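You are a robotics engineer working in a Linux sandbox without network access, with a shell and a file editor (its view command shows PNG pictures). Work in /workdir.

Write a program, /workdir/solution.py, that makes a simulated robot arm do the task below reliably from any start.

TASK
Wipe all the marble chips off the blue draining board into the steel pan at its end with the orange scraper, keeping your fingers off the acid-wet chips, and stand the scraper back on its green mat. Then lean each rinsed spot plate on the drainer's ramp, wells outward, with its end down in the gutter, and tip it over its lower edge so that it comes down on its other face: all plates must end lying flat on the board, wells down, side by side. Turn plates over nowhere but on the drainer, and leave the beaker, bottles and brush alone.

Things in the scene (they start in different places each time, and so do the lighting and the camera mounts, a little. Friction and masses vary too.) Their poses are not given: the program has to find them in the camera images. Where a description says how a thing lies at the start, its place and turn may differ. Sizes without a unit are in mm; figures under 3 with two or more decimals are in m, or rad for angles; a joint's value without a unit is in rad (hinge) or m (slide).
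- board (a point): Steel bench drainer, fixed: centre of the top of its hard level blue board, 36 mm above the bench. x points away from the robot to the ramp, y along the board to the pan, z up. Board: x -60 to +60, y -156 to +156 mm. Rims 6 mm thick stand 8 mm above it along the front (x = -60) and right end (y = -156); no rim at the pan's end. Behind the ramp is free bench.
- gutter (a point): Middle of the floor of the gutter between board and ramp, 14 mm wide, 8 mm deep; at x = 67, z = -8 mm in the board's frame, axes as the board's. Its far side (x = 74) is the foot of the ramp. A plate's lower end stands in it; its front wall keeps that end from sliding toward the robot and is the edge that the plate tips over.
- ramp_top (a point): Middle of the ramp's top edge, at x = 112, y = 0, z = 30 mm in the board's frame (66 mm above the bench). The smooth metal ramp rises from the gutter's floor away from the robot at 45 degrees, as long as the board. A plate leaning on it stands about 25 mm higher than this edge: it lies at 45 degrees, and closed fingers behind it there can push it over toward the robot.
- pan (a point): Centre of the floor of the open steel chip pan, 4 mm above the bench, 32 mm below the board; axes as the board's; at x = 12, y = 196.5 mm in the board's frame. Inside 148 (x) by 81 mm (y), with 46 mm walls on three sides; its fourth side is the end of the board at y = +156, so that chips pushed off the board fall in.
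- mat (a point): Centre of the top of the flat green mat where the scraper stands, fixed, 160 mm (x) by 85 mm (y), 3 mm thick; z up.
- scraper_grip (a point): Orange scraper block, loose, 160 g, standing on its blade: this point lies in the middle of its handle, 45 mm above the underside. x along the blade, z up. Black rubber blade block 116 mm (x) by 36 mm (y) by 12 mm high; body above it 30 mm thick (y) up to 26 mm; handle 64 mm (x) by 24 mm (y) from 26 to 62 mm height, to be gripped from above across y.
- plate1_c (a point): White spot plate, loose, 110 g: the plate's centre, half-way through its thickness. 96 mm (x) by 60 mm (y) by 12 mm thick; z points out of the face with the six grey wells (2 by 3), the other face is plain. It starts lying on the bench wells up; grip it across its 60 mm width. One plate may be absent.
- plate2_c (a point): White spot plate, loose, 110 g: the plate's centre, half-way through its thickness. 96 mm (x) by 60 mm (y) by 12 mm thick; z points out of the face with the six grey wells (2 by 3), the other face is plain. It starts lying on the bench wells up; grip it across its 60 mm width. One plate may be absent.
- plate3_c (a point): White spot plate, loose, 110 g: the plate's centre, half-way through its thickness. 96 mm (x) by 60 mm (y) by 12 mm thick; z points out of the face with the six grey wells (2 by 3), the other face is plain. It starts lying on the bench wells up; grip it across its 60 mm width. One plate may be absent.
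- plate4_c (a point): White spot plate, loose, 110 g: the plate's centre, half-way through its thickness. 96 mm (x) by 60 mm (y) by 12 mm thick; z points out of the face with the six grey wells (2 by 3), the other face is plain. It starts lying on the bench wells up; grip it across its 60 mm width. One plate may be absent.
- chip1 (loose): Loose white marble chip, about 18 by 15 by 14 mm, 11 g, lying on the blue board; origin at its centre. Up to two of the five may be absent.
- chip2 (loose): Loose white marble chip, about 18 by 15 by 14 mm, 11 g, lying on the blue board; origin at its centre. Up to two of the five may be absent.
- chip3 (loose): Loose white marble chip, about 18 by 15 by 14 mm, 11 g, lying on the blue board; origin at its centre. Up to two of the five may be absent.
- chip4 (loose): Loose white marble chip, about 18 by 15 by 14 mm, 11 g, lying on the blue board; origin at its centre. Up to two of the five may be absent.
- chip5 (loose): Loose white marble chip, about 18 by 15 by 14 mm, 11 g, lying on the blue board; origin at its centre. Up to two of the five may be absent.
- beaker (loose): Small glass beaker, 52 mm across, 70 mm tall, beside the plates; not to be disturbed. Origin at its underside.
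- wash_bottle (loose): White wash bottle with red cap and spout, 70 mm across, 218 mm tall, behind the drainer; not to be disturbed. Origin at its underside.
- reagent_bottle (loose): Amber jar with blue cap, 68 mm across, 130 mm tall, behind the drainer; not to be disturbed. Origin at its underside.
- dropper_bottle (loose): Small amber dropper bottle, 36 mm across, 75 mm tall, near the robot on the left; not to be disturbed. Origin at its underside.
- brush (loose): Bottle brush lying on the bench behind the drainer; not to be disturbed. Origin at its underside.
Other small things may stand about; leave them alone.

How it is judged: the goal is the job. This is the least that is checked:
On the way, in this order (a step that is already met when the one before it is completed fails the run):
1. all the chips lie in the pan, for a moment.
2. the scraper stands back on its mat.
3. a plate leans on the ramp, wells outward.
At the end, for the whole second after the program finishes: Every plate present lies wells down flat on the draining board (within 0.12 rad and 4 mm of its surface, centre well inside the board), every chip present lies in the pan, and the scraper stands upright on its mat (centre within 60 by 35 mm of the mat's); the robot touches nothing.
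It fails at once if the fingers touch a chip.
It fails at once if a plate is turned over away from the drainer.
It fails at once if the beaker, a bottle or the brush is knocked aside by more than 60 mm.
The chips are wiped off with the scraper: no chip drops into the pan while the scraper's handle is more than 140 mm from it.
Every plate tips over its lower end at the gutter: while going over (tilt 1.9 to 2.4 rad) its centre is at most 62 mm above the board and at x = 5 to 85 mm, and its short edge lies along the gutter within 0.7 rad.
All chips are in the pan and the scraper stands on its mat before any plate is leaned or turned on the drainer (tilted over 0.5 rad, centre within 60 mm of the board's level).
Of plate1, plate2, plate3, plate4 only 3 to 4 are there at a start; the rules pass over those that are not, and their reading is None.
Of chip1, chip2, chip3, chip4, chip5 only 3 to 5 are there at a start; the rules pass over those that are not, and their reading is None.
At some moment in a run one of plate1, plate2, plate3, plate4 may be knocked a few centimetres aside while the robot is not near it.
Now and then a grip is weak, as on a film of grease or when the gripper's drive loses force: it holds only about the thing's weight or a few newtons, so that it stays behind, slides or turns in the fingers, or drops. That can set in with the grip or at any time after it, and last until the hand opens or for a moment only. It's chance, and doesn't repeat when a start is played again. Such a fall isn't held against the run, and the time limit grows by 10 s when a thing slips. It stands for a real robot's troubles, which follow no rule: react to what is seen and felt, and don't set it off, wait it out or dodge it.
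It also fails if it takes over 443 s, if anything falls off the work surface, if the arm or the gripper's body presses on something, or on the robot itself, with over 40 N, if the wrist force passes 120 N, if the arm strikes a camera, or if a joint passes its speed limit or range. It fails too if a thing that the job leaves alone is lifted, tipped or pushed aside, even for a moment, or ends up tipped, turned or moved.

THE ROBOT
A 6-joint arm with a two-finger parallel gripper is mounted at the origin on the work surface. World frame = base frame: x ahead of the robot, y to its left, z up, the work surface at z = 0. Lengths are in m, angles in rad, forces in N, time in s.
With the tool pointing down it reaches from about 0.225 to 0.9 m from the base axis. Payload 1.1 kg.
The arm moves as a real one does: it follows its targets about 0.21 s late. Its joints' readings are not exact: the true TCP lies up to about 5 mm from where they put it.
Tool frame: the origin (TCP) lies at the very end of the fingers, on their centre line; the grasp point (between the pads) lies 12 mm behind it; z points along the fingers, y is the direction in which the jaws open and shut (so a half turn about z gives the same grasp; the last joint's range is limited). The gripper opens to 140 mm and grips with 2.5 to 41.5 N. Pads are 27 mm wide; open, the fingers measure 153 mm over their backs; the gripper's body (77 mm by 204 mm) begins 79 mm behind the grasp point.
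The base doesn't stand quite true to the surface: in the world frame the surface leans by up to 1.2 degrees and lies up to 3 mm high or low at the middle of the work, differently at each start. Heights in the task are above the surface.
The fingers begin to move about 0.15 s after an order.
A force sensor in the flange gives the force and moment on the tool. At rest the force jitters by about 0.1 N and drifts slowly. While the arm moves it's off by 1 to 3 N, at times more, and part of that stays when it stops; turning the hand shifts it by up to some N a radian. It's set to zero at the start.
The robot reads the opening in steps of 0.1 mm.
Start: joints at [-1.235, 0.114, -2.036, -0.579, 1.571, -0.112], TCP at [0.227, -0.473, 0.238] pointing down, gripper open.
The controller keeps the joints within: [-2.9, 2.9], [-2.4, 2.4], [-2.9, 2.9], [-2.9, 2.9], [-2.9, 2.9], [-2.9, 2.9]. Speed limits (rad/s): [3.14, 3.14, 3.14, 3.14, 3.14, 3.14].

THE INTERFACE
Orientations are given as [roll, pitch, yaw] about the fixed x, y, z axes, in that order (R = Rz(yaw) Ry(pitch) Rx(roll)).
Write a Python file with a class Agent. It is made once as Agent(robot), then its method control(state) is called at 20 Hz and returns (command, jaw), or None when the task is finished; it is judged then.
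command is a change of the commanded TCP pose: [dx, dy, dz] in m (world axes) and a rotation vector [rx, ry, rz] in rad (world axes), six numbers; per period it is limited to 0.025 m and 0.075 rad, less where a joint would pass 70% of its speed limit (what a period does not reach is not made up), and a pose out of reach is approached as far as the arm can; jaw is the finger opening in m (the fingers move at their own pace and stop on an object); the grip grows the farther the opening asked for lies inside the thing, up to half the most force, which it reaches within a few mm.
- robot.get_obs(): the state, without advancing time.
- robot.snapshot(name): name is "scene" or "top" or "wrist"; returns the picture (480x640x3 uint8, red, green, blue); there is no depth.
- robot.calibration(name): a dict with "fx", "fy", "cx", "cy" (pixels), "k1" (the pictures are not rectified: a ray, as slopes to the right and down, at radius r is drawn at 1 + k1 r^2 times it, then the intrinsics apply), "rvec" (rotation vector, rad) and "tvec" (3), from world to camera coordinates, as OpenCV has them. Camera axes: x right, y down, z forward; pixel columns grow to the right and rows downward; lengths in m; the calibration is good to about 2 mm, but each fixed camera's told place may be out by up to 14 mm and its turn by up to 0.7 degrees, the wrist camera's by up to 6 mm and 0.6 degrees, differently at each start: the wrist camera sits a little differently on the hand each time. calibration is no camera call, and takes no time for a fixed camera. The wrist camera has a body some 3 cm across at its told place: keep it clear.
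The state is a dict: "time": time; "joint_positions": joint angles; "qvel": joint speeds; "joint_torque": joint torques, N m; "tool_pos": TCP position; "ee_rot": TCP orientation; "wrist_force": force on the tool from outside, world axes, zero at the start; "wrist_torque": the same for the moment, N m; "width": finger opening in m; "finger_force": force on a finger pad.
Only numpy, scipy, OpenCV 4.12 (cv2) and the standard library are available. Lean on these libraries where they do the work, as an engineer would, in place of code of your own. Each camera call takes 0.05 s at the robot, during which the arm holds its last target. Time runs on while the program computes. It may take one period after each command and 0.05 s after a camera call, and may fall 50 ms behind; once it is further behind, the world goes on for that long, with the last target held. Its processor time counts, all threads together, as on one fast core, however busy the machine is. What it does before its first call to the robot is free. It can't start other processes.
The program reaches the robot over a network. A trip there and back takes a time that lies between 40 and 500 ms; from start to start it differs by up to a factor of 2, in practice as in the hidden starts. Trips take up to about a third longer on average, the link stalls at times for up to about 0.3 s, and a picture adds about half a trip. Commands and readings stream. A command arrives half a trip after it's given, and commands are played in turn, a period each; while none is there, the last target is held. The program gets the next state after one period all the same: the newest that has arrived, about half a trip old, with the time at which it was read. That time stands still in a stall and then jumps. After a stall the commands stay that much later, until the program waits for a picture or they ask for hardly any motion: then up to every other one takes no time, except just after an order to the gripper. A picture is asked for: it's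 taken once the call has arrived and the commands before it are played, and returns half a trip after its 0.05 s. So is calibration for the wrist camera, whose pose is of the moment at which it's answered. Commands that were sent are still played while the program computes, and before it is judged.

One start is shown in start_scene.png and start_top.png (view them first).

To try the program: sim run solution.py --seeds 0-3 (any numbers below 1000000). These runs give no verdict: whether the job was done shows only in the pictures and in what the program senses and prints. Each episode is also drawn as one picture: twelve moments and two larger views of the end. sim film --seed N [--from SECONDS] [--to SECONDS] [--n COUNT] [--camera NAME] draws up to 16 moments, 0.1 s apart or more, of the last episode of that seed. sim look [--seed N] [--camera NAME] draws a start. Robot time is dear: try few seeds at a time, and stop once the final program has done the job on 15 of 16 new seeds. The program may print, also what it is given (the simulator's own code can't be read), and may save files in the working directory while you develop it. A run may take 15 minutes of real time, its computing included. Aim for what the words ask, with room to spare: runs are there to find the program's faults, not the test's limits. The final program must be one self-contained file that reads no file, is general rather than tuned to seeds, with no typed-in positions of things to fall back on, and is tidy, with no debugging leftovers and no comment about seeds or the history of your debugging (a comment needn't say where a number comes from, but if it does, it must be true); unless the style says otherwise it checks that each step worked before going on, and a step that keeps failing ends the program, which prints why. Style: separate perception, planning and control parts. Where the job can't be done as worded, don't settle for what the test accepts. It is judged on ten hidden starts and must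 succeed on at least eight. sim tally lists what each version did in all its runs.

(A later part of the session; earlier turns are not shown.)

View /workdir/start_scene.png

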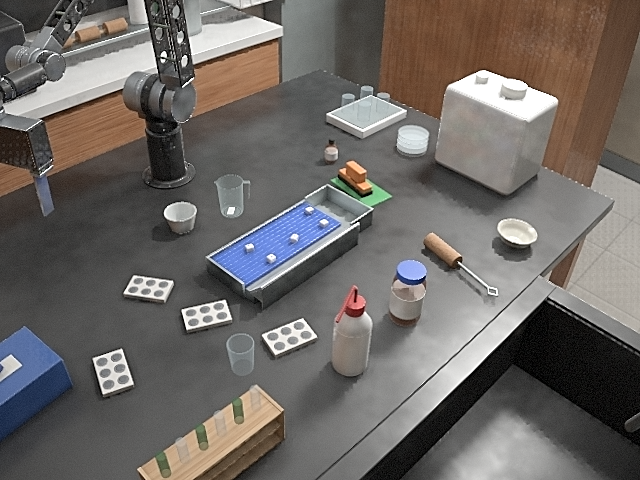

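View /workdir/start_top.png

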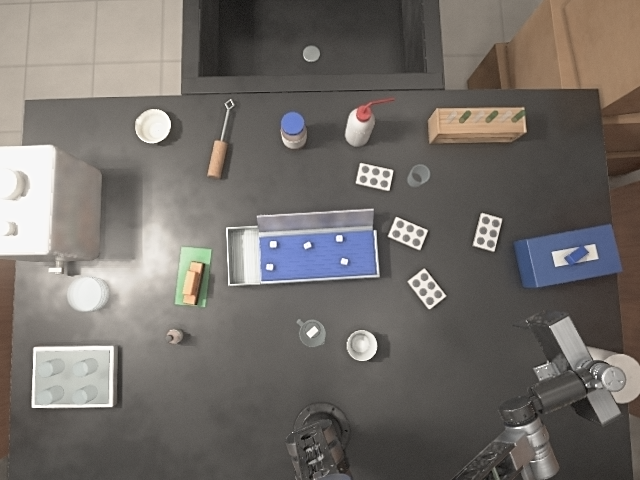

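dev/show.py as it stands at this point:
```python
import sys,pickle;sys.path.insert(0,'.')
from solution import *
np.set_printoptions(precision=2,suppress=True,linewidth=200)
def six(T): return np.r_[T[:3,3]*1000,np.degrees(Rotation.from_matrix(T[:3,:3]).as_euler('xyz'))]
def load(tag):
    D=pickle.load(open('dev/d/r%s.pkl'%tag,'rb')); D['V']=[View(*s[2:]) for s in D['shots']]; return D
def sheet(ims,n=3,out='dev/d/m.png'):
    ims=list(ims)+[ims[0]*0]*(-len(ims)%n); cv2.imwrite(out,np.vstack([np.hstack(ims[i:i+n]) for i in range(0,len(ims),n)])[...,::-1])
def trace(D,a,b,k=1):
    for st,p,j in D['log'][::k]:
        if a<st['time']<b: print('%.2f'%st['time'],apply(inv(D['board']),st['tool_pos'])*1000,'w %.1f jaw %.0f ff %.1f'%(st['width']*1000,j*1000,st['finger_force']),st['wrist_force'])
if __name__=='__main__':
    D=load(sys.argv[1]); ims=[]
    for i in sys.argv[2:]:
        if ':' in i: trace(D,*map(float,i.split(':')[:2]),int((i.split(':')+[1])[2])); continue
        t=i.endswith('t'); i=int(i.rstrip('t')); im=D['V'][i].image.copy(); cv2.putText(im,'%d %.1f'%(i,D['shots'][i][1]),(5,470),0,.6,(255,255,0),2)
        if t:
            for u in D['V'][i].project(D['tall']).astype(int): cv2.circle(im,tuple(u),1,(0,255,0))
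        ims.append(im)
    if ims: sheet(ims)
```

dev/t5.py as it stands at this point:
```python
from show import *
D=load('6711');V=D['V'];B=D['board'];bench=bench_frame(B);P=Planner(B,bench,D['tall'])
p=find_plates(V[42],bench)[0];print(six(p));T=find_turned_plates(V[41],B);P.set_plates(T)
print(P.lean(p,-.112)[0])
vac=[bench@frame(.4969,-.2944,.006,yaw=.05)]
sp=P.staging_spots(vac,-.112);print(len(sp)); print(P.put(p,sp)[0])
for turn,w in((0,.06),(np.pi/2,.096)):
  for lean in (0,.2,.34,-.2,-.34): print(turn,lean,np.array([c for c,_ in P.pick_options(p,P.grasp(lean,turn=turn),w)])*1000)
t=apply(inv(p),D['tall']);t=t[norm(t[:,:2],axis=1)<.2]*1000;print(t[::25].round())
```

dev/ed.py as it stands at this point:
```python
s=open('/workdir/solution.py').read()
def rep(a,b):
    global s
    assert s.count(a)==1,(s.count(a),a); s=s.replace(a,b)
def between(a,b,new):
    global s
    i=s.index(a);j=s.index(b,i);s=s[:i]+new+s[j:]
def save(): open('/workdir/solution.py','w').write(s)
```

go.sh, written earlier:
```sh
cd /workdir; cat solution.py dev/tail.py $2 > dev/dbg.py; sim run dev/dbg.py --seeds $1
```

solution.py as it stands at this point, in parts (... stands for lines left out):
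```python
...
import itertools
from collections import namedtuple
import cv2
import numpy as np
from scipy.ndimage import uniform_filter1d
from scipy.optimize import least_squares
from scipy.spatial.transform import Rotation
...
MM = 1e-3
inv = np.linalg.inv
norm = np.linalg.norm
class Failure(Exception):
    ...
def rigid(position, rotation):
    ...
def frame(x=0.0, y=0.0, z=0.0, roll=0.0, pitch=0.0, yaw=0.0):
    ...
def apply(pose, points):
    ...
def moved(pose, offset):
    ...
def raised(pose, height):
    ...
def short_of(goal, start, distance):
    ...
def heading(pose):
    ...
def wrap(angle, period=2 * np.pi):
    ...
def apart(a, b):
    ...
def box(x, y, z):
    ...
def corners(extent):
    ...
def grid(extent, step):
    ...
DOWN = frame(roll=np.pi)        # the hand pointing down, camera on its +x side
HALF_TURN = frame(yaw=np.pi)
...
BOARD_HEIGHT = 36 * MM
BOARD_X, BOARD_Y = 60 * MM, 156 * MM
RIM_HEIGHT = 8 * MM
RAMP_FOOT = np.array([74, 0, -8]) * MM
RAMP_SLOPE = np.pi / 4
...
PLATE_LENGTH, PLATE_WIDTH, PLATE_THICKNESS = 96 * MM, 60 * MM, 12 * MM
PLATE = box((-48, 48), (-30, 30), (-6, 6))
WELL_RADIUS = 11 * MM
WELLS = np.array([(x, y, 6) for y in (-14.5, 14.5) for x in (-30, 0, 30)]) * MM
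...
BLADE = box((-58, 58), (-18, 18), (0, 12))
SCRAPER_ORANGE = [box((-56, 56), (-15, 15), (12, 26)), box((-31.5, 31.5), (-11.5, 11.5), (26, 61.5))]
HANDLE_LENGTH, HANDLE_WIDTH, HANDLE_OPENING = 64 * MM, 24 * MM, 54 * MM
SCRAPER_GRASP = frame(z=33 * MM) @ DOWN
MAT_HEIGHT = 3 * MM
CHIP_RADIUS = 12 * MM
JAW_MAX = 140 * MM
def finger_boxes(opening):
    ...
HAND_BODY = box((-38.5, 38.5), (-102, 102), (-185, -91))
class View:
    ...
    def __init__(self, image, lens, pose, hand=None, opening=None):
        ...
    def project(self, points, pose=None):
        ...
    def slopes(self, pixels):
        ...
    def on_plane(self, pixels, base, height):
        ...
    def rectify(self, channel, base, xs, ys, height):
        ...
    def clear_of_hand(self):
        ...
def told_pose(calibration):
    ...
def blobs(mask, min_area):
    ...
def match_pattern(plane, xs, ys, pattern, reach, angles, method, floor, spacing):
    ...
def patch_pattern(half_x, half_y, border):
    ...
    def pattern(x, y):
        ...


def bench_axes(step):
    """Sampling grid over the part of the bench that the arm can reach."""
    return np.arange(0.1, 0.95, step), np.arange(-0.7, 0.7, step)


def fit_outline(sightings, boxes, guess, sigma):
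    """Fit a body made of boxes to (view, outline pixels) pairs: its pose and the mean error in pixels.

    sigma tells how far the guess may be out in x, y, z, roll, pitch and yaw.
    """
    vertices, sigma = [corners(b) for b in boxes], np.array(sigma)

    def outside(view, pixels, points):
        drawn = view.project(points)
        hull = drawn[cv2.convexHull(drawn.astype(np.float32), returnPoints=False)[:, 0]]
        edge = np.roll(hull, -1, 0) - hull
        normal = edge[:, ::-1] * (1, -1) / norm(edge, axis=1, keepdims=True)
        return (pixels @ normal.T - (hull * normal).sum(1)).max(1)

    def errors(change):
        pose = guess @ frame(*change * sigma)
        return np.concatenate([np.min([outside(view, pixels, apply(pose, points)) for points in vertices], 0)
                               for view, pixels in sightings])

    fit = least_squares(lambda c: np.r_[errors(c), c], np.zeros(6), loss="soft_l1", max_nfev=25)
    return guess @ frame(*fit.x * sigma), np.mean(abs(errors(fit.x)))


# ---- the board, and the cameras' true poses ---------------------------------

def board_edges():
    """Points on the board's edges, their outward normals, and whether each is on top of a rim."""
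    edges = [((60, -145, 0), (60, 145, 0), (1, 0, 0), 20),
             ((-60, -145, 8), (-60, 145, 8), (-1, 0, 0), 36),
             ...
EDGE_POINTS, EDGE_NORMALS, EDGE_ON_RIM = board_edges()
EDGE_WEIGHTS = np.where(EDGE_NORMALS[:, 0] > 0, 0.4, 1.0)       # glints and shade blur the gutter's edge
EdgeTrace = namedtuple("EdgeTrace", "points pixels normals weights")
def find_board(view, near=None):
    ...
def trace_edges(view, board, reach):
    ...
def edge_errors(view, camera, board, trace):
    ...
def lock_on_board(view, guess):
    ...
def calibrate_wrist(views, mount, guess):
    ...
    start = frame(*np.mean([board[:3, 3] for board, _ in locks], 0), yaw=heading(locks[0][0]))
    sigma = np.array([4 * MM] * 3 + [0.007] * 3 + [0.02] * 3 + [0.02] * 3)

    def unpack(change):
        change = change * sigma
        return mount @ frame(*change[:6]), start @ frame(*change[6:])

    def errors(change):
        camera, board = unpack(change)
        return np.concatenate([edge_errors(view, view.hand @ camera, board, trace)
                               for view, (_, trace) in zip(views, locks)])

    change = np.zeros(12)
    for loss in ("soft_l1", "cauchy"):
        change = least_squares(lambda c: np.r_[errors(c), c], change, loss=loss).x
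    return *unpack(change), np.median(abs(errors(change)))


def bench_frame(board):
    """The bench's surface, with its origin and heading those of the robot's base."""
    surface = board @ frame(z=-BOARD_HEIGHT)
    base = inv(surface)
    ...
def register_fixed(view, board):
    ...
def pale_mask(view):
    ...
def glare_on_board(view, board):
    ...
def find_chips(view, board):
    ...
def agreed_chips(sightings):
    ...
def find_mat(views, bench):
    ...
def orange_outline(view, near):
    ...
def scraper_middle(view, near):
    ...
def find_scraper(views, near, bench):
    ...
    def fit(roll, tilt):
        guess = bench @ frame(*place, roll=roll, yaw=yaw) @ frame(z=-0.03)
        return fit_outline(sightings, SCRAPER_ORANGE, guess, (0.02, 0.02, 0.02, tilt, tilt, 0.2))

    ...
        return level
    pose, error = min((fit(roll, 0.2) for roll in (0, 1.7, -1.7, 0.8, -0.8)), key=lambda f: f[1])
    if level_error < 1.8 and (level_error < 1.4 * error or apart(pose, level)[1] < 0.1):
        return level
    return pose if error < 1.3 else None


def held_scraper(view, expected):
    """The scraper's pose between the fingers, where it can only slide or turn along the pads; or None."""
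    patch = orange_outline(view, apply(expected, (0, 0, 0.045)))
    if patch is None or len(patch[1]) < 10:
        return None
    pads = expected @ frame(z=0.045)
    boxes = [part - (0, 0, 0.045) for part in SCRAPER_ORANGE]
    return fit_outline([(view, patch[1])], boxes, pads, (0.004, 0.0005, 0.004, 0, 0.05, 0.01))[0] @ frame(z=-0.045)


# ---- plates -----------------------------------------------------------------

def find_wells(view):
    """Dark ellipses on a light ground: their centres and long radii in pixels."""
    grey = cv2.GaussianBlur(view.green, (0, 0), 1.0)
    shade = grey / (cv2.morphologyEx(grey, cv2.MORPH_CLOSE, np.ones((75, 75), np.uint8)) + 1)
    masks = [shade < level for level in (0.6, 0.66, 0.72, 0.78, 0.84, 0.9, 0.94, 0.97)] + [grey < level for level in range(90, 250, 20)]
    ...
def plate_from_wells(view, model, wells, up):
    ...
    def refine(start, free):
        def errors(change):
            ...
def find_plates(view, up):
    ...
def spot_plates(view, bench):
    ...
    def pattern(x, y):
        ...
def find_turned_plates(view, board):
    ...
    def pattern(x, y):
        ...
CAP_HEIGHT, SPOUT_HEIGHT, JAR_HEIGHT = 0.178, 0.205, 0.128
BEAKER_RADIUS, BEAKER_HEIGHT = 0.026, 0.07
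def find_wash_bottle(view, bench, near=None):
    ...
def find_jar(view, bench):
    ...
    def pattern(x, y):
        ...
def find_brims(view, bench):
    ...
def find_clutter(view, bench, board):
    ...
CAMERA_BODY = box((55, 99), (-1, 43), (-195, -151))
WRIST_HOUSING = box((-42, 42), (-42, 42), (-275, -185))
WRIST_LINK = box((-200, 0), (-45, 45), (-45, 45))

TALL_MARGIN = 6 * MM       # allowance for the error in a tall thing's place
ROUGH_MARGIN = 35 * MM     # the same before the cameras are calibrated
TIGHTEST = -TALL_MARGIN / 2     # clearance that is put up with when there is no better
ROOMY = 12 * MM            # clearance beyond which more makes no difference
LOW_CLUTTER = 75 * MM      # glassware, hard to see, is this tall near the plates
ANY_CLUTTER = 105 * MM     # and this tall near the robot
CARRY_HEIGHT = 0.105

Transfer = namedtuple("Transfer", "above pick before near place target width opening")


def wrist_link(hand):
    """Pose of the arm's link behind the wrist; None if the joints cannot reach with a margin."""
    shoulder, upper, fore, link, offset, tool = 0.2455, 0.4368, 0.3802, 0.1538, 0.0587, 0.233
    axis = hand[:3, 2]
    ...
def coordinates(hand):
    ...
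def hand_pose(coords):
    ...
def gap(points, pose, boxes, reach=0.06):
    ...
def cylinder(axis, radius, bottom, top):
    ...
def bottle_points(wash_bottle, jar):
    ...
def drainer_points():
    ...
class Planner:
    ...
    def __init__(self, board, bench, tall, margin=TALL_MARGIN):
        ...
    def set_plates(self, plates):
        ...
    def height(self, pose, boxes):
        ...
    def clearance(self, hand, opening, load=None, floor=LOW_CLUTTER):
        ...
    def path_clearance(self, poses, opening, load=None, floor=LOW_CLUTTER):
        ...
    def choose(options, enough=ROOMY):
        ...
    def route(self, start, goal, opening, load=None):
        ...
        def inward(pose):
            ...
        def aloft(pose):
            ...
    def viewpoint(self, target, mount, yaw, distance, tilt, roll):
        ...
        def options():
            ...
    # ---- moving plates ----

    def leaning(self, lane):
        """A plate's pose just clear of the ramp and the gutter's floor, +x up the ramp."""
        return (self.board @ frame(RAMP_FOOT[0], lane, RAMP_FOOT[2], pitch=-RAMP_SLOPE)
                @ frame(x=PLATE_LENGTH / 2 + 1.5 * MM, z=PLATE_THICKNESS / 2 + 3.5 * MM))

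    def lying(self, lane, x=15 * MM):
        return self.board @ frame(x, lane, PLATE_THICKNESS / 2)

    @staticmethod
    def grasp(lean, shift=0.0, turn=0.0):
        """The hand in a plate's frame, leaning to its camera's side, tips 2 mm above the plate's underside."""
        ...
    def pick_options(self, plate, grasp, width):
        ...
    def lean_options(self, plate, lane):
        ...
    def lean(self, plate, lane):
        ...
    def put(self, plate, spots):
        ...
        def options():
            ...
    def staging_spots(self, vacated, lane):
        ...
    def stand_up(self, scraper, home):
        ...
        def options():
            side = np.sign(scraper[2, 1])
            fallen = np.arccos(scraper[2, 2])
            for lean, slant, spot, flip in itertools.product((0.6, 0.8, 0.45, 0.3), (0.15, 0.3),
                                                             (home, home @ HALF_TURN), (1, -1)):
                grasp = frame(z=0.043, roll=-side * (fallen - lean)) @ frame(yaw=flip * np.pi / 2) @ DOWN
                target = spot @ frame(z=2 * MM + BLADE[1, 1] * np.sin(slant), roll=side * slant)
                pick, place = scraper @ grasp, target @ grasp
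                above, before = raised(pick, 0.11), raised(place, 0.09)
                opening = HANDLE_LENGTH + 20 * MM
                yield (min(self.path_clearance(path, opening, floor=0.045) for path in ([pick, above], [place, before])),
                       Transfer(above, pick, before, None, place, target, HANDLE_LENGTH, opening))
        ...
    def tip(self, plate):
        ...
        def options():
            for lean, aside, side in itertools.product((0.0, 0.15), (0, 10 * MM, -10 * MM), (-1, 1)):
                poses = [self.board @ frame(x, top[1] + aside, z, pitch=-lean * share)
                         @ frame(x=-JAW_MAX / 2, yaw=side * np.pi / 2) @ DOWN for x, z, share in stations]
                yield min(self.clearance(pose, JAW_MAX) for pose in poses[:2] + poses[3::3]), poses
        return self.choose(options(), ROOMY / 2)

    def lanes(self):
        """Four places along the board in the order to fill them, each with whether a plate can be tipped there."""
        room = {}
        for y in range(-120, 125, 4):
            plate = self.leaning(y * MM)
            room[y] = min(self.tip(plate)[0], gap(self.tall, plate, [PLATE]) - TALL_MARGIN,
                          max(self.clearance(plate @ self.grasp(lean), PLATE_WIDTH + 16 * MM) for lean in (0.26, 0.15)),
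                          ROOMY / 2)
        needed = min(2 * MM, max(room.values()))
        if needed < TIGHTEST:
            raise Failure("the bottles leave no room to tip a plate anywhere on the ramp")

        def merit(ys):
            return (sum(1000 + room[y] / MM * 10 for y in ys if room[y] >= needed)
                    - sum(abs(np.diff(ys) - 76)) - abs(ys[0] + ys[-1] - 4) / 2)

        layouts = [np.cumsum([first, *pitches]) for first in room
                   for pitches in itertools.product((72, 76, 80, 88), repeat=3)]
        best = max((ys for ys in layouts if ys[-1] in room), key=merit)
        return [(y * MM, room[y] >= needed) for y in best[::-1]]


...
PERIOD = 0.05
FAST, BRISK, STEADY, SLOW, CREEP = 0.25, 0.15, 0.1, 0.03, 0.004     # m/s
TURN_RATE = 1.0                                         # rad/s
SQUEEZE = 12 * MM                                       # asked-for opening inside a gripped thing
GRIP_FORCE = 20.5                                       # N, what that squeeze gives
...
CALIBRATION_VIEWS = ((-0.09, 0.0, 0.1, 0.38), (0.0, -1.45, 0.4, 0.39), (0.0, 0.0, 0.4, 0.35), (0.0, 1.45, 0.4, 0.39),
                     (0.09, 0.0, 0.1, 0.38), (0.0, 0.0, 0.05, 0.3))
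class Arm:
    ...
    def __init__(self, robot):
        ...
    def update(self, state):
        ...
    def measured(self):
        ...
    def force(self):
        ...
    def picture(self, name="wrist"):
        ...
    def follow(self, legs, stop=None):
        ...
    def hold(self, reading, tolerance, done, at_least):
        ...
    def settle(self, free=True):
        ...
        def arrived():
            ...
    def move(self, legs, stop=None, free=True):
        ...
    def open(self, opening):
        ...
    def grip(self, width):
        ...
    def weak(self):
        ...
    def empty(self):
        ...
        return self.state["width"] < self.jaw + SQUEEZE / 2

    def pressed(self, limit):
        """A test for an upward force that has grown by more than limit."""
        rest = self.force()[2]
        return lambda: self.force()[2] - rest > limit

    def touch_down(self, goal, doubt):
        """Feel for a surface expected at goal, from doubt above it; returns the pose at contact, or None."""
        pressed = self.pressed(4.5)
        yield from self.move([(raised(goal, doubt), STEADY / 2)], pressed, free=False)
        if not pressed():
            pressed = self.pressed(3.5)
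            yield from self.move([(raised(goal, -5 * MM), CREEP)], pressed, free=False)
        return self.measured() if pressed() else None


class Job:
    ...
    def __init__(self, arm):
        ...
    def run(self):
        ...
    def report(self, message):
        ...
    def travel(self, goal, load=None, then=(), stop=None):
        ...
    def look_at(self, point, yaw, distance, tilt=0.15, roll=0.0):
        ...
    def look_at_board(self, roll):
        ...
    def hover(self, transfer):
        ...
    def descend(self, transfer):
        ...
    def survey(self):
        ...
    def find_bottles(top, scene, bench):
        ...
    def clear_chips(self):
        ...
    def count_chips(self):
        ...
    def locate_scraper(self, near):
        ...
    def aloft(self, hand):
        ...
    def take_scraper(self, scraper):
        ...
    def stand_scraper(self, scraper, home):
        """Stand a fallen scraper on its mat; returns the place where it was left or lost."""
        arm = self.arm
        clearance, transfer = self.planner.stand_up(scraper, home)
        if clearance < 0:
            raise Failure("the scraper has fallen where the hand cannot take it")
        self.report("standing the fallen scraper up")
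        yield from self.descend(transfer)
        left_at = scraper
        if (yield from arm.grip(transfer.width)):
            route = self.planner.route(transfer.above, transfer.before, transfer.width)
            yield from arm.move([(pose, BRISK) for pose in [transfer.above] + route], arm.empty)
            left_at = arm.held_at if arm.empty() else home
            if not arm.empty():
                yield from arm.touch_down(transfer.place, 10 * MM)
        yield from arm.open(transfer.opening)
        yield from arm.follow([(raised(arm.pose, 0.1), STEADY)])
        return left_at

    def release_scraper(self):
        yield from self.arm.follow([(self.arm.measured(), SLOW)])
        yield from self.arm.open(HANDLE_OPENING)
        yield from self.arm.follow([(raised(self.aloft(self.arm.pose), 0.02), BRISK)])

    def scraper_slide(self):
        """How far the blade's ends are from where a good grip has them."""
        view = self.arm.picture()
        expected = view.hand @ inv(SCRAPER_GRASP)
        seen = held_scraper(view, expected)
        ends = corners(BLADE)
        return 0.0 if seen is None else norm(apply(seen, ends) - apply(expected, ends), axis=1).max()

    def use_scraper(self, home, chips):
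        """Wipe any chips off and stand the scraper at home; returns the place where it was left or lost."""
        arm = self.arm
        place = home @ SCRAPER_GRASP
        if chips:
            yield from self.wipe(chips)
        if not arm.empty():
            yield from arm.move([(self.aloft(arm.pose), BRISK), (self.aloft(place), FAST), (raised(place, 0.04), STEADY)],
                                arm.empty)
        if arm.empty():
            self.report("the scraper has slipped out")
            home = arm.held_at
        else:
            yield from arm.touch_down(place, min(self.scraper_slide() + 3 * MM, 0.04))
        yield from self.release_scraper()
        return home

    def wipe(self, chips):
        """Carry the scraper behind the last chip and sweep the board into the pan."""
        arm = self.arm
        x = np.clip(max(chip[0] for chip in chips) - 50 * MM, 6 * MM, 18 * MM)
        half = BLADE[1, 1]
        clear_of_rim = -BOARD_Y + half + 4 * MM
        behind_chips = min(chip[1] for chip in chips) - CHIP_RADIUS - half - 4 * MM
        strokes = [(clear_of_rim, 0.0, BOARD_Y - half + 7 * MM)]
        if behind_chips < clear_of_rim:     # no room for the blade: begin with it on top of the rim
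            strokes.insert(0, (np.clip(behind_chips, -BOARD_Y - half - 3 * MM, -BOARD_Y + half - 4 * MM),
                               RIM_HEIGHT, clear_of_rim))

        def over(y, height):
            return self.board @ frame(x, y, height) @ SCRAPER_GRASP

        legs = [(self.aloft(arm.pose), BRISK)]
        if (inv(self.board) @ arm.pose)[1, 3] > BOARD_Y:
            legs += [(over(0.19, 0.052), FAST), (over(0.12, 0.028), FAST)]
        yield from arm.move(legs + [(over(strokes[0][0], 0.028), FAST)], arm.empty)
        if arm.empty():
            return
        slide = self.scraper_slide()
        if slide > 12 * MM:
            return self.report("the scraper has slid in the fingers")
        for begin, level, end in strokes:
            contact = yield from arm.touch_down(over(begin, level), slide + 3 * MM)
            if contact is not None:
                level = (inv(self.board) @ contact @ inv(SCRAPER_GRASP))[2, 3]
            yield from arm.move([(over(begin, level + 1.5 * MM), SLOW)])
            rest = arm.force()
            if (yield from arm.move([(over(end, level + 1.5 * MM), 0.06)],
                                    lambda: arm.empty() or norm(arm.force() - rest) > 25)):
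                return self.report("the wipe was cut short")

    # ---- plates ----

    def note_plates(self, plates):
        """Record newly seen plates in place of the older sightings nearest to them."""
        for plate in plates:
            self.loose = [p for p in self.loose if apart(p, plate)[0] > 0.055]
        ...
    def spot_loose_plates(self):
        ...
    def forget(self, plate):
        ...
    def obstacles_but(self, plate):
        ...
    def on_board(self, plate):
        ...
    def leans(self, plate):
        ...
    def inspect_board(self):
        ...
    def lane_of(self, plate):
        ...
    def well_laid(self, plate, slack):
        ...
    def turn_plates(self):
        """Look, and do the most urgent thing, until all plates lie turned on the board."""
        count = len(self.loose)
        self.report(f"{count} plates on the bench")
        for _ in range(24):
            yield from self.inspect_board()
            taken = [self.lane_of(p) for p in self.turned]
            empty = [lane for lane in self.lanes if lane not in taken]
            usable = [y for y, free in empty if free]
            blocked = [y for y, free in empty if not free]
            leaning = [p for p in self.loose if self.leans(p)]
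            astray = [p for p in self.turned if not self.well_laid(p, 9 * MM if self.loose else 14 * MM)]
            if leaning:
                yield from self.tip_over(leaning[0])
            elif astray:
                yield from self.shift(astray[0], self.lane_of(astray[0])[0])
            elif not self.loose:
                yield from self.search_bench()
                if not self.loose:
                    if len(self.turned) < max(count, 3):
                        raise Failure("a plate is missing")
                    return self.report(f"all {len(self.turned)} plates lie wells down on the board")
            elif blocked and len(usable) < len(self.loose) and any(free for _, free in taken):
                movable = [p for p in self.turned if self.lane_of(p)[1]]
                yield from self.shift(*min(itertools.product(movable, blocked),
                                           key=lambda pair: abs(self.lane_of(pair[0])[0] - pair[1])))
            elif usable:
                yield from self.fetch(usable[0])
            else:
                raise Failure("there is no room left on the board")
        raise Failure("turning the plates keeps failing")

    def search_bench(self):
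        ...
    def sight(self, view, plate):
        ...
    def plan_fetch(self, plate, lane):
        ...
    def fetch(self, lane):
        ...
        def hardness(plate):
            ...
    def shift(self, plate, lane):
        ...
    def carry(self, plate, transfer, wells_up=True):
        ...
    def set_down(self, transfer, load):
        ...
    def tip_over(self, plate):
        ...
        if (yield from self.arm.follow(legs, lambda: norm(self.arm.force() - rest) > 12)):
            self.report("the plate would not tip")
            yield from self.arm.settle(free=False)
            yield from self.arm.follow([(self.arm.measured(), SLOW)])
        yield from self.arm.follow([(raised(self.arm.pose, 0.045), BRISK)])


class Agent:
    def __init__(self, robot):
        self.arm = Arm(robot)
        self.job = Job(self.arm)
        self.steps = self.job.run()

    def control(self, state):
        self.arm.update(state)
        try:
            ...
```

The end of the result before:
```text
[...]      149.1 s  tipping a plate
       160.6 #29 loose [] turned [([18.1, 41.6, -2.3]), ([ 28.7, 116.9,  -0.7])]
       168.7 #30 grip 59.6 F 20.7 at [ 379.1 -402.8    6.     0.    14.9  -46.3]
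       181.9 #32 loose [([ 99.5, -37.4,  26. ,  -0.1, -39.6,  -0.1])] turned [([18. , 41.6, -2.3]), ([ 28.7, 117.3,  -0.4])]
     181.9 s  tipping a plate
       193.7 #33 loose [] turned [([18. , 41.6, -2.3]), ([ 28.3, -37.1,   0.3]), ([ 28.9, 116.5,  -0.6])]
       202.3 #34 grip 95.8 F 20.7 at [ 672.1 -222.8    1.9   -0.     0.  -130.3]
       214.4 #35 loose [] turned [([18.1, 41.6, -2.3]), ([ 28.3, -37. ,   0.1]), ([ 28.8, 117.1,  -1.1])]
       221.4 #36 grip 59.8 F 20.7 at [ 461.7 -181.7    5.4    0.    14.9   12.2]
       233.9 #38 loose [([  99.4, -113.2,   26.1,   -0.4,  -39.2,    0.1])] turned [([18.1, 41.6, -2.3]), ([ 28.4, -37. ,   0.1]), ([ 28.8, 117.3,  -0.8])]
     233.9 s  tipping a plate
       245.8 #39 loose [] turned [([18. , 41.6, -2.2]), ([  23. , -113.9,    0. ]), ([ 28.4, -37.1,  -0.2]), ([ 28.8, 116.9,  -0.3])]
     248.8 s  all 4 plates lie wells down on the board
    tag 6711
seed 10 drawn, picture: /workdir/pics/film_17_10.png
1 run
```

```bash
cd /workdir; cat > dev/t5.py <<'E'
from show import *
import solution
D=load('2072');V=D['V'];B=D['board'];bench=bench_frame(B)
near=apply(B,(-.056,.27,0))
f=solution.fit_outline
def g(*a):
    r=f(*a);print(six(inv(B)@r[0]),r[1]);return r
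solution.fit_outline=g
ims=[]
for v in V[14:18]:
    im=v.image.copy();p=orange_outline(v,near)
    if p: 
        for u in p[1].astype(int): cv2.circle(im,tuple(u),1,(0,255,255))
    ims.append(im)
for n in(16,17,18): print(find_scraper(V[14:n],near,bench) is not None)
sheet(ims,2)
E
python3 dev/t5.py
```

View /workdir/dev/d/m.png

```text
[-65.34 345.96 -51.38   0.     0.    -6.31] 5.079043001080996
[-61.17 346.29 -65.98  -8.15  -5.02  -7.98] 4.562781375958669
[-62.04 365.72 -32.5   40.16  -0.1   -6.39] 5.23755247079029
[-68.58 318.85 -34.52 -66.9    0.93  -6.41] 3.261032743479835
[-62.03 365.73 -32.54  40.16  -0.11  -6.39] 5.237313646816212
[-66.73 319.   -48.36 -75.29   0.73  -5.54] 3.73688051595244
False
[-65.63 345.05 -48.44   0.     0.    -5.8 ] 6.5378645660606525
[-64.78 344.18 -66.23 -11.95  -0.56  -5.32] 5.8818629147727055
[-58.59 377.51 -29.94  78.79 -14.99 -17.24] 7.646298577202278
[-65.59 311.49 -33.06 -75.74  -1.71  -2.5 ] 3.6952357596990995
[-64.59 365.84 -34.57  39.13  -0.66  -4.5 ] 5.78996782642333
[-69.33 312.78 -22.5  -75.19   4.88  -4.9 ] 3.518181689473932
False
[-66.22 341.49 -35.88   0.     0.    -5.88] 7.186040756185727
[-68.53 310.93 -33.39 -75.97  -0.64  -6.25] 3.198260010735691
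[-64.16 365.57 -35.47  38.35  -1.74  -5.64] 5.748650766027744
[-68.56 310.94 -33.41 -75.97  -0.38  -6.21] 3.1981030699605553
[-63.95 365.61 -35.34  38.46  -2.77  -6.33] 5.742798686297984
[-69.55 312.02 -21.39 -75.33   2.35  -5.95] 3.1897429560411017
False
```

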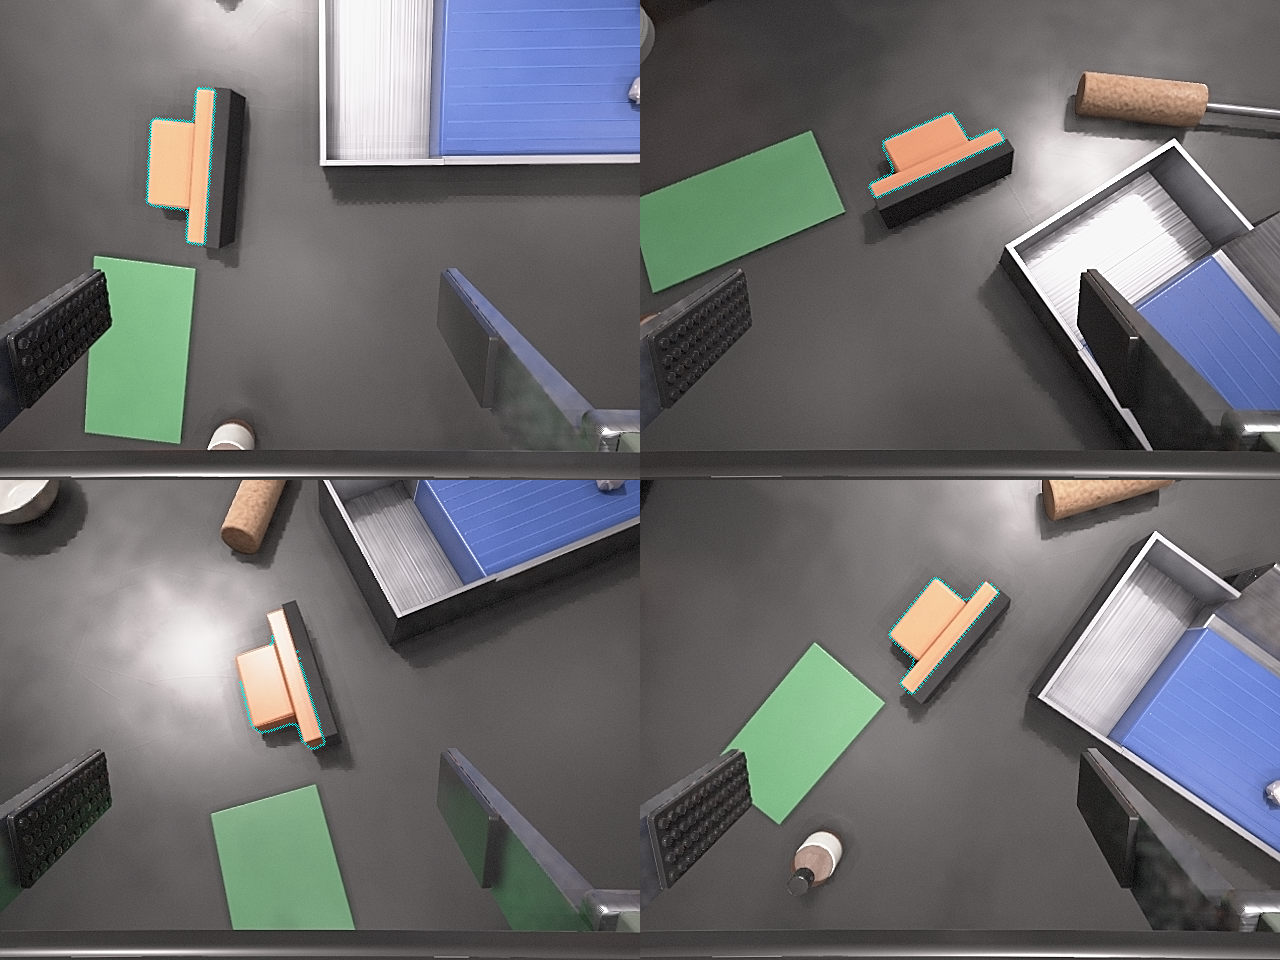

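```bash
cd /workdir/dev; python3 - <<'E'
from ed import *
import ed
rep("def fit_outline(sightings, boxes, guess, sigma):","def fit_outline(sightings, boxes, guess, sigma, base=None):")
rep('''    sigma tells how far the guess may be out in x, y, z, roll, pitch and yaw.
''','''    sigma tells how far the guess may be out in x, y, z, roll, pitch and yaw.
    base is a box of another colour under the body, which hides some of it when seen from below.
''')
rep('''    def errors(change):
        pose = guess @ frame(*change * sigma)
        return np.concatenate([np.min([outside(view, pixels, apply(pose, points)) for points in vertices], 0)
                               for view, pixels in sightings])
''','''    def errors(change):
        pose = guess @ frame(*change * sigma)
        each = []
        for view, pixels in sightings:
            error = np.min([outside(view, pixels, apply(pose, points)) for points in vertices], 0)
            if base is not None and (inv(pose) @ view.pose)[2, 3] < base[1, 2]:
                error = np.maximum(error, -outside(view, pixels, apply(pose, corners(base))))
            each.append(error)
        return np.concatenate(each)
''')
rep("(0.02, 0.02, 0.02, tilt, tilt, 0.2))","(0.02, 0.02, 0.02, tilt, tilt, 0.2), BLADE)")
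between("def held_scraper(","# ---- plates ---","")
between("    def scraper_slide(self):","    def use_scraper(","")
rep('''            yield from arm.move([(self.aloft(arm.pose), BRISK), (self.aloft(place), FAST), (raised(place, 0.04), STEADY)],
                                arm.empty)
''','''            legs = [(self.aloft(arm.pose), BRISK), (self.aloft(place), FAST), (raised(place, 0.035), STEADY)]
            yield from arm.move(legs, arm.empty)
''')
rep("arm.touch_down(place, min(self.scraper_slide() + 3 * MM, 0.04))","arm.touch_down(place)")
rep('''        slide = self.scraper_slide()
        if slide > 12 * MM:
            return self.report("the scraper has slid in the fingers")
''','')
rep('''            contact = yield from arm.touch_down(over(begin, level), slide + 3 * MM)
            if contact is not None:
                level = (inv(self.board) @ contact @ inv(SCRAPER_GRASP))[2, 3]
''','''            contact = yield from arm.touch_down(over(begin, level))
            if contact is not None:
                felt = (inv(self.board) @ contact @ inv(SCRAPER_GRASP))[2, 3]
                if felt > level + 7 * MM:
                    return self.report("the scraper has slid in the fingers")
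                level = felt
''')
rep('''    def touch_down(self, goal, doubt):
        """Feel for a surface expected at goal, from doubt above it; returns the pose at contact, or None."""
        pressed = self.pressed(4.5)
        yield from self.move([(raised(goal, doubt), STEADY / 2)], pressed, free=False)''','''    def touch_down(self, goal):
        """Feel for a surface that should be met at goal; returns the pose at contact, or None."""
        pressed = self.pressed(4.5)
        legs = [(raised(goal, min(self.pose[2, 3] - goal[2, 3], 0.03)), STEADY), (raised(goal, 4 * MM), SLOW / 2)]
        yield from self.move(legs, pressed, free=False)''')
rep("arm.touch_down(transfer.place, 10 * MM)","arm.touch_down(transfer.place)")
rep('''            for lean, slant, spot, flip in itertools.product((0.6, 0.8, 0.45, 0.3), (0.15, 0.3),
                                                             (home, home @ HALF_TURN), (1, -1)):
''','''            # The hand ends up leaning to the side that was up: turn that side to the drainer.
            spot = max(home, home @ HALF_TURN, key=lambda s: side * (inv(s) @ self.board)[1, 3])
            for lean, slant, flip in itertools.product((0.6, 0.8, 0.45, 0.3), (0.15, 0.3), (1, -1)):
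''')
rep("for y in range(-120, 125, 4):","for y in range(-120, 121, 4):")
rep("- sum(abs(np.diff(ys) - 76)) - abs(ys[0] + ys[-1] - 4) / 2)","- sum(abs(np.diff(ys) - 76)) - abs(ys[0] + ys[-1]) / 2 - ys[-1] / 100)")
rep('''    def lanes(self):''','''    def nudge(self, plate):
        """(clearance, hand poses) to push a turned plate off the gutter with the far finger."""
        x, y, _ = apply(inv(self.board), plate[:3, 3])
        behind, low, high = x + PLATE_LENGTH / 2 + 2.5 * MM, 8.5 * MM, 0.04

        def options():
            for side in (-1, 1):
                poses = [self.board @ frame(x - NUDGE_OPENING / 2, y, z, yaw=side * np.pi / 2) @ DOWN
                         for x, z in ((behind, high), (behind, low), (BOARD_X, low), (BOARD_X + 5 * MM, high))]
                yield self.path_clearance(poses, NUDGE_OPENING), poses
        return self.choose(options(), ROOMY / 2)

    def lanes(self):''')
rep("CARRY_HEIGHT = 0.105\n","CARRY_HEIGHT = 0.105\nNUDGE_OPENING = PLATE_LENGTH + 12 * MM\n")
rep('''            elif not self.loose:
''','''            elif not self.loose and not nudged:
                nudged = True
                yield from self.nudge_plates()
            elif not self.loose:
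''')
rep('''        count = len(self.loose)
''','''        count, nudged = len(self.loose), False
''')
rep('''

class Agent:''','''
    def nudge_plates(self):
        """Push the plates that overhang the gutter fully onto the board."""
        for plate in sorted(self.turned, key=self.lane_of):
            self.obstacles_but(plate)
            clearance, poses = self.planner.nudge(plate)
            if clearance < 0 or (inv(self.board) @ plate)[0, 3] + PLATE_LENGTH / 2 < BOARD_X + 5 * MM:
                continue
            self.report("nudging a plate off the gutter")
            self.arm.jaw = NUDGE_OPENING
            yield from self.travel(poses[0])
            yield from self.arm.move([(poses[1], SLOW)], free=False)
            yield from self.arm.move([(poses[2], SLOW)], free=False)
            yield from self.arm.follow([(poses[3], STEADY)])


class Agent:''')
rep("def lying(self, lane, x=15 * MM):","def lying(self, lane, x=10 * MM):")
save()
t=open('tail.py').read()
a=t.index("_sl=Job");b=t.index("M0=[]")
open('tail.py','w').write(t[:a]+t[b:])
E
cd ..; python3 dev/t5.py | tail -8
cat > dev/f1.py <<'E'

_l=Planner.lanes
def lanes(s):
    L=_l(s); return [(y,i not in (1,2)) for i,(y,f) in enumerate(L)]
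Planner.lanes=lanes
E
for i in 1 2 3; do cat solution.py dev/tail.py dev/f$i.py > dev/dbg$i.py; done
(sim run dev/dbg1.py --seeds 17 > dev/o1.txt 2>&1 & sim run dev/dbg2.py --seeds 21 > dev/o2.txt 2>&1 &  bash dev/go.sh 35 > dev/o3.txt 2>&1 & wait); cat dev/o[123].txt | sed 's/array//g'
```

```text
True
[-66.22 341.49 -35.88   0.     0.    -5.88] 7.186040756185727
[-69.78 306.68 -16.2  -94.74   0.95  -6.53] 0.7641079614725528
[-63.22 365.62 -35.95  38.42  -4.82  -7.38] 5.750079952632046
[-69.78 306.67 -16.19 -94.76   0.95  -6.53] 0.7640976960610426
[-63.95 365.61 -35.34  38.46  -2.77  -6.33] 5.742798686297984
[-69.78 306.68 -16.2  -94.74   0.95  -6.53] 0.764093672772509
True
seed 17: ran (227.83 s, 3.06 s of it while the program computed)
  peaks (forces smoothed over 0.04 s; joint_speed as a share of its limit): {'wrist_N': 19.1, 'joint_speed': 0.53}
  printed:
       24.2 #8 board [563.8  70.2  36.9   0.8  -0.4  -2.1] mount [ 0.2 -0.2  3.3 -0.2 -0.1  0. ] lanes [(112, True), (36, False), (-40, False), (-116, True)]
       33.0 #11 chips [([32.,  2.]), ([15., 46.]), ([ 40., 113.])] rolls [0.0, 0.33, -0.33]
       39.1 #13 scraper [583.  413.4   3.7   0.    0.    4.9]
       43.3 #13 grip 23.9 F 20.7 at [583.  413.3  36.6   0.    0.    4.9]
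      43.3 s  wiping 3 chips
       52.9 #13 touch [   7.  -134.2   32.9]
       69.0 #13 touch [  7.1 343.6   0.6]
       76.8 #15 scraper [583.7 413.8   3.4   0.    0.    4.5]
       81.1 #18 chips [] rolls [0.0, 0.33, -0.33]
      81.1 s  the chips are in the pan and the scraper is on its mat
      81.1 s  4 plates on the bench
       82.4 #19 loose [] turned []
       88.9 #20 grip 59.6 F 20.7 at [ 508.2 -181.5    6.5   -0.    14.9   48.2]
       100.9 #22 loose [([ 99.3, 112.4,  27. ,  -0. , -39.2,  -0.1])] turned []
     100.9 s  tipping a plate
       112.4 #23 loose [] turned [([ 13.5, 114.2,  -2.3])]
     112.4 s  moving a turned plate to its place
       117.7 #23 grip 60.0 F 20.6 at [581.8 184.4  38.    0.    0.   -4.4]
       127.2 #24 loose [] turned [([10.4, 35.3,  0.9])]
       134.1 #25 grip 59.6 F 20.7 at [ 623.9 -250.     5.5   -0.    14.9  -73.5]
       146.3 #27 loose [([ 99.3, 111.5,  27. ,  -0.1, -39.1,   0.1])] turned [([10.3, 35.3,  0.9])]
     146.3 s  tipping a plate
       157.7 #28 loose [] turned [([10.4, 35.4,  1. ]), ([ 14.2, 108.5,   1.9])]
     157.7 s  moving a turned plate to its place
       163.7 #28 grip 95.9 F 20.7 at [582.3 178.8  37.9  -0.    0.   89.9]
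       174.0 #29 loose [] turned [([10.4, 35.3,  0.9]), ([  8.3, -40.9,  -0.1])]
       181.4 #30 grip 59.6 F 20.7 at [ 364.5 -370.9    6.7    0.    14.9   32.1]
       194.4 #32 loose [([ 99.2, 112.3,  27.2,  -0.2, -39.2,   0. ])] turned [([10.3, 35.3,  0.9]), ([  8.3, -40.8,  -0.1])]
     194.4 s  tipping a plate
       205.6 #33 loose [] turned [([10.4, 35.3,  1. ]), ([  8.3, -40.6,  -0.1]), ([ 16.1, 112.2,   0.3])]
       213.2 #34 grip 59.6 F 20.7 at [ 510.4 -459.8    5.7    0.    14.9  -60.3]
       226.2 #36 loose [([  99.2, -116.2,   27. ,    0.4,  -39.2,   -0.1])] turned [([10.4, 35.3,  1. ]), ([  8.3, -40.8,  -0.1]), ([ 16.1, 112. ,  -0. ])]
     226.2 s  stopping: there is no room for a finger behind the leaning plate
    tag 9168
seed 17 drawn, picture: /workdir/pics/film_19_17.png
1 run
seed 21: ran (264.39 s, 4.0 s of it while the program computed)
  peaks (forces smoothed over 0.04 s; joint_speed as a share of its limit): {'wrist_N': 23.07, 'joint_speed': 0.53}
  printed:
       24.5 #8 board [573.7 -24.3  35.5  -0.6   1.2  -5.9] mount [-0.2 -1.9  1.6 -0.4 -0.3  0.3] lanes [(108, True), (32, True), (-44, True), (-120, True)]
       33.7 #11 chips [([42., 20.]), ([-23., -60.]), ([ 36., -40.]), ([-17.,  22.])] rolls [0.0, -0.33, 0.33]
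       40.3 #13 scraper [408.1 392.9   4.1   0.    0.  -11.2]
       44.7 #13 grip 23.9 F 20.7 at [408.1 392.9  37.    0.    0.  -11.2]
      44.7 s  wiping 4 chips
       FORCED DROP 46.2 [-56.2 250.2  84.7]
      48.6 s  the scraper has slipped out
       57.0 #15 scraper [531.8 278.3  20.9 -95.3   1.6 -16.1]
       65.7 #18 chips [([-23., -62.]), ([42., 18.]), ([ 35., -42.]), ([-17.,  20.])] rolls [0.0, -0.33, 0.33]
      65.7 s  standing the fallen scraper up
       72.4 #18 grip 63.9 F 20.7 at [543.6 319.5  16.8   2.2  45.   75.5]
       83.3 #18 touch [-205.8  405.6   12.3]
       92.5 #20 scraper [408.  393.9   3.9   0.    0.  -12.7]
       102.8 #25 chips [([-23., -62.]), ([41., 18.]), ([ 35., -42.]), ([-17.,  20.])] rolls [0.0, -0.33, 0.33]
       107.8 #25 grip 23.9 F 20.7 at [408.1 393.9  36.9   0.   -0.  -12.8]
     107.8 s  wiping 4 chips
       117.5 #25 touch [   6.4 -134.2   34.7]
       134.5 #25 touch [-206.3  398.8    0.8]
       142.6 #27 scraper [408.4 392.9   3.9   0.    0.  -11.6]
       147.5 #30 chips [] rolls [0.0, -0.33, 0.33]
     147.5 s  the chips are in the pan and the scraper is on its mat
     147.5 s  3 plates on the bench
       148.8 #31 loose [] turned []
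       155.1 #32 grip 59.8 F 20.7 at [ 440.8 -178.6    6.2   -0.    14.9   -0.9]
       FORCED DROP 157.7 [ 58.8 107.8  69. ]
     159.5 s  a plate has slipped
       166.9 #34 loose [([ 17.6, 103. ,   4.9,   0. ,   0. , 177.8])] turned []
       172.8 #35 grip 59.6 F 20.7 at [600.5  75.3  43.1  -0.   14.9  -8.1]
       183.8 #37 loose [([ 98.7, 108.8,  27.5,  -0.1, -39.9,   0.2])] turned []
     183.8 s  tipping a plate
       195.8 #38 loose [] turned [([  8.7, 108.8,  -0.2])]
       202.4 #39 grip 59.8 F 20.7 at [ 468.2 -282.3    6.     0.    14.9    5.6]
       214.8 #41 loose [([ 99. ,  32.4,  26.7,  -0. , -39.6,   0.1])] turned [([  8.6, 108.7,  -0.2])]
     214.8 s  tipping a plate
       225.9 #42 loose [] turned [([  8.7, 108.6,  -0.3]), ([ 8.8, 32. , -0.2])]
       233.1 #43 grip 59.8 F 20.7 at [ 546.9 -405.1    6.7    0.    14.9  -46.5]
       245.2 #45 loose [([ 98.9, -43.9,  27.3,   0.3, -39.8,   0. ])] turned [([ 8.3, 32. , -0.8]), ([  8.7, 108.5,  -0.1])]
     245.2 s  tipping a plate
       256.8 #46 loose [] turned [([  7.1, -44.6,   0.2]), ([ 8.3, 32.1, -0.7]), ([  8.7, 108.6,  -0.3])]
       258.5 #47 loose [] turned [([  7.2, -44.6,   0.2]), ([ 8.3, 32. , -0.7]), ([  8.7, 108.6,  -0.5])]
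     261.5 s  all 3 plates lie wells down on the board
    tag 2072
seed 21 drawn, picture: /workdir/pics/film_18_21.png
1 run
seed 35: ran (200.65 s, 4.16 s of it while the program computed)
  peaks (forces smoothed over 0.04 s; joint_speed as a share of its limit): {'wrist_N': 24.79, 'joint_speed': 0.53}
  printed:
       25.2 #8 board [576.2  25.   35.2   0.5   0.5   5.9] mount [-2.6 -4.9 -5.5 -0.2  0.3  0.7] lanes [(120, True), (48, True), (-24, False), (-96, True)]
       35.4 #11 chips [([ -5., 134.]), ([ -5., -41.]), ([-24.,  65.]), ([18., 35.])] rolls [0.0, -0.33, 0.33]
       42.0 #13 scraper [444.3 406.8   2.3   0.    0.    9.3]
       46.3 #13 grip 23.9 F 20.7 at [444.3 406.8  35.3   0.   -0.    9.3]
      46.3 s  wiping 4 chips
       56.4 #13 touch [   6.9 -134.3   32.9]
       73.1 #13 touch [-90.9 393.3  -0.8]
       81.2 #15 scraper [444.7 407.1   2.6   0.    0.    9. ]
       85.9 #18 chips [] rolls [0.0, -0.33, 0.33]
      85.9 s  the chips are in the pan and the scraper is on its mat
      85.9 s  3 plates on the bench
       87.4 #19 loose [] turned []
       95.3 #20 grip 59.8 F 20.7 at [ 576.7 -251.4    6.1   -0.    14.9 -143.5]
       108.7 #22 loose [([ 98.9, 120.1,  28.3,  -0.6, -40.3,   0.1])] turned []
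     108.7 s  tipping a plate
       120.6 #23 loose [] turned [([  8. , 121.1,  -1. ])]
       127.6 #24 grip 59.8 F 20.7 at [ 396.4 -231.3    5.3   -0.    14.9  -73.3]
       139.8 #26 loose [([ 99.5,  48.7,  26.6,  -0.9, -39.8,   0.2])] turned [([  8. , 121.1,  -0.9])]
     139.8 s  tipping a plate
       151.3 #27 loose [] turned [([  7.9, 120.9,  -0.8]), ([28.3, 47.6, -0.4])]
       158.8 #28 grip 59.8 F 20.7 at [ 526.1 -433.9    4.9    0.    14.9   86.9]
       171.5 #30 loose [([ 99.2, -96.4,  27.7,   0.1, -39.9,  -0. ])] turned [([  8. , 120.8,  -1.1]), ([28.3, 47.8,  0.4])]
     171.5 s  tipping a plate
       183.3 #31 loose [] turned [([  7.6, -97.8,   0.2]), ([  8. , 120.8,  -1.1]), ([28.3, 47.8,  0.2])]
     183.3 s  nudging a plate off the gutter
       194.8 #32 loose [] turned [([10. , 48.1, -0.3]), ([  7.6, -97.9,   0.3]), ([  8.1, 120.7,  -0.9])]
     197.8 s  all 3 plates lie wells down on the board
    tag 6613
seed 35 drawn, picture: /workdir/pics/film_20_35.png
1 run
```

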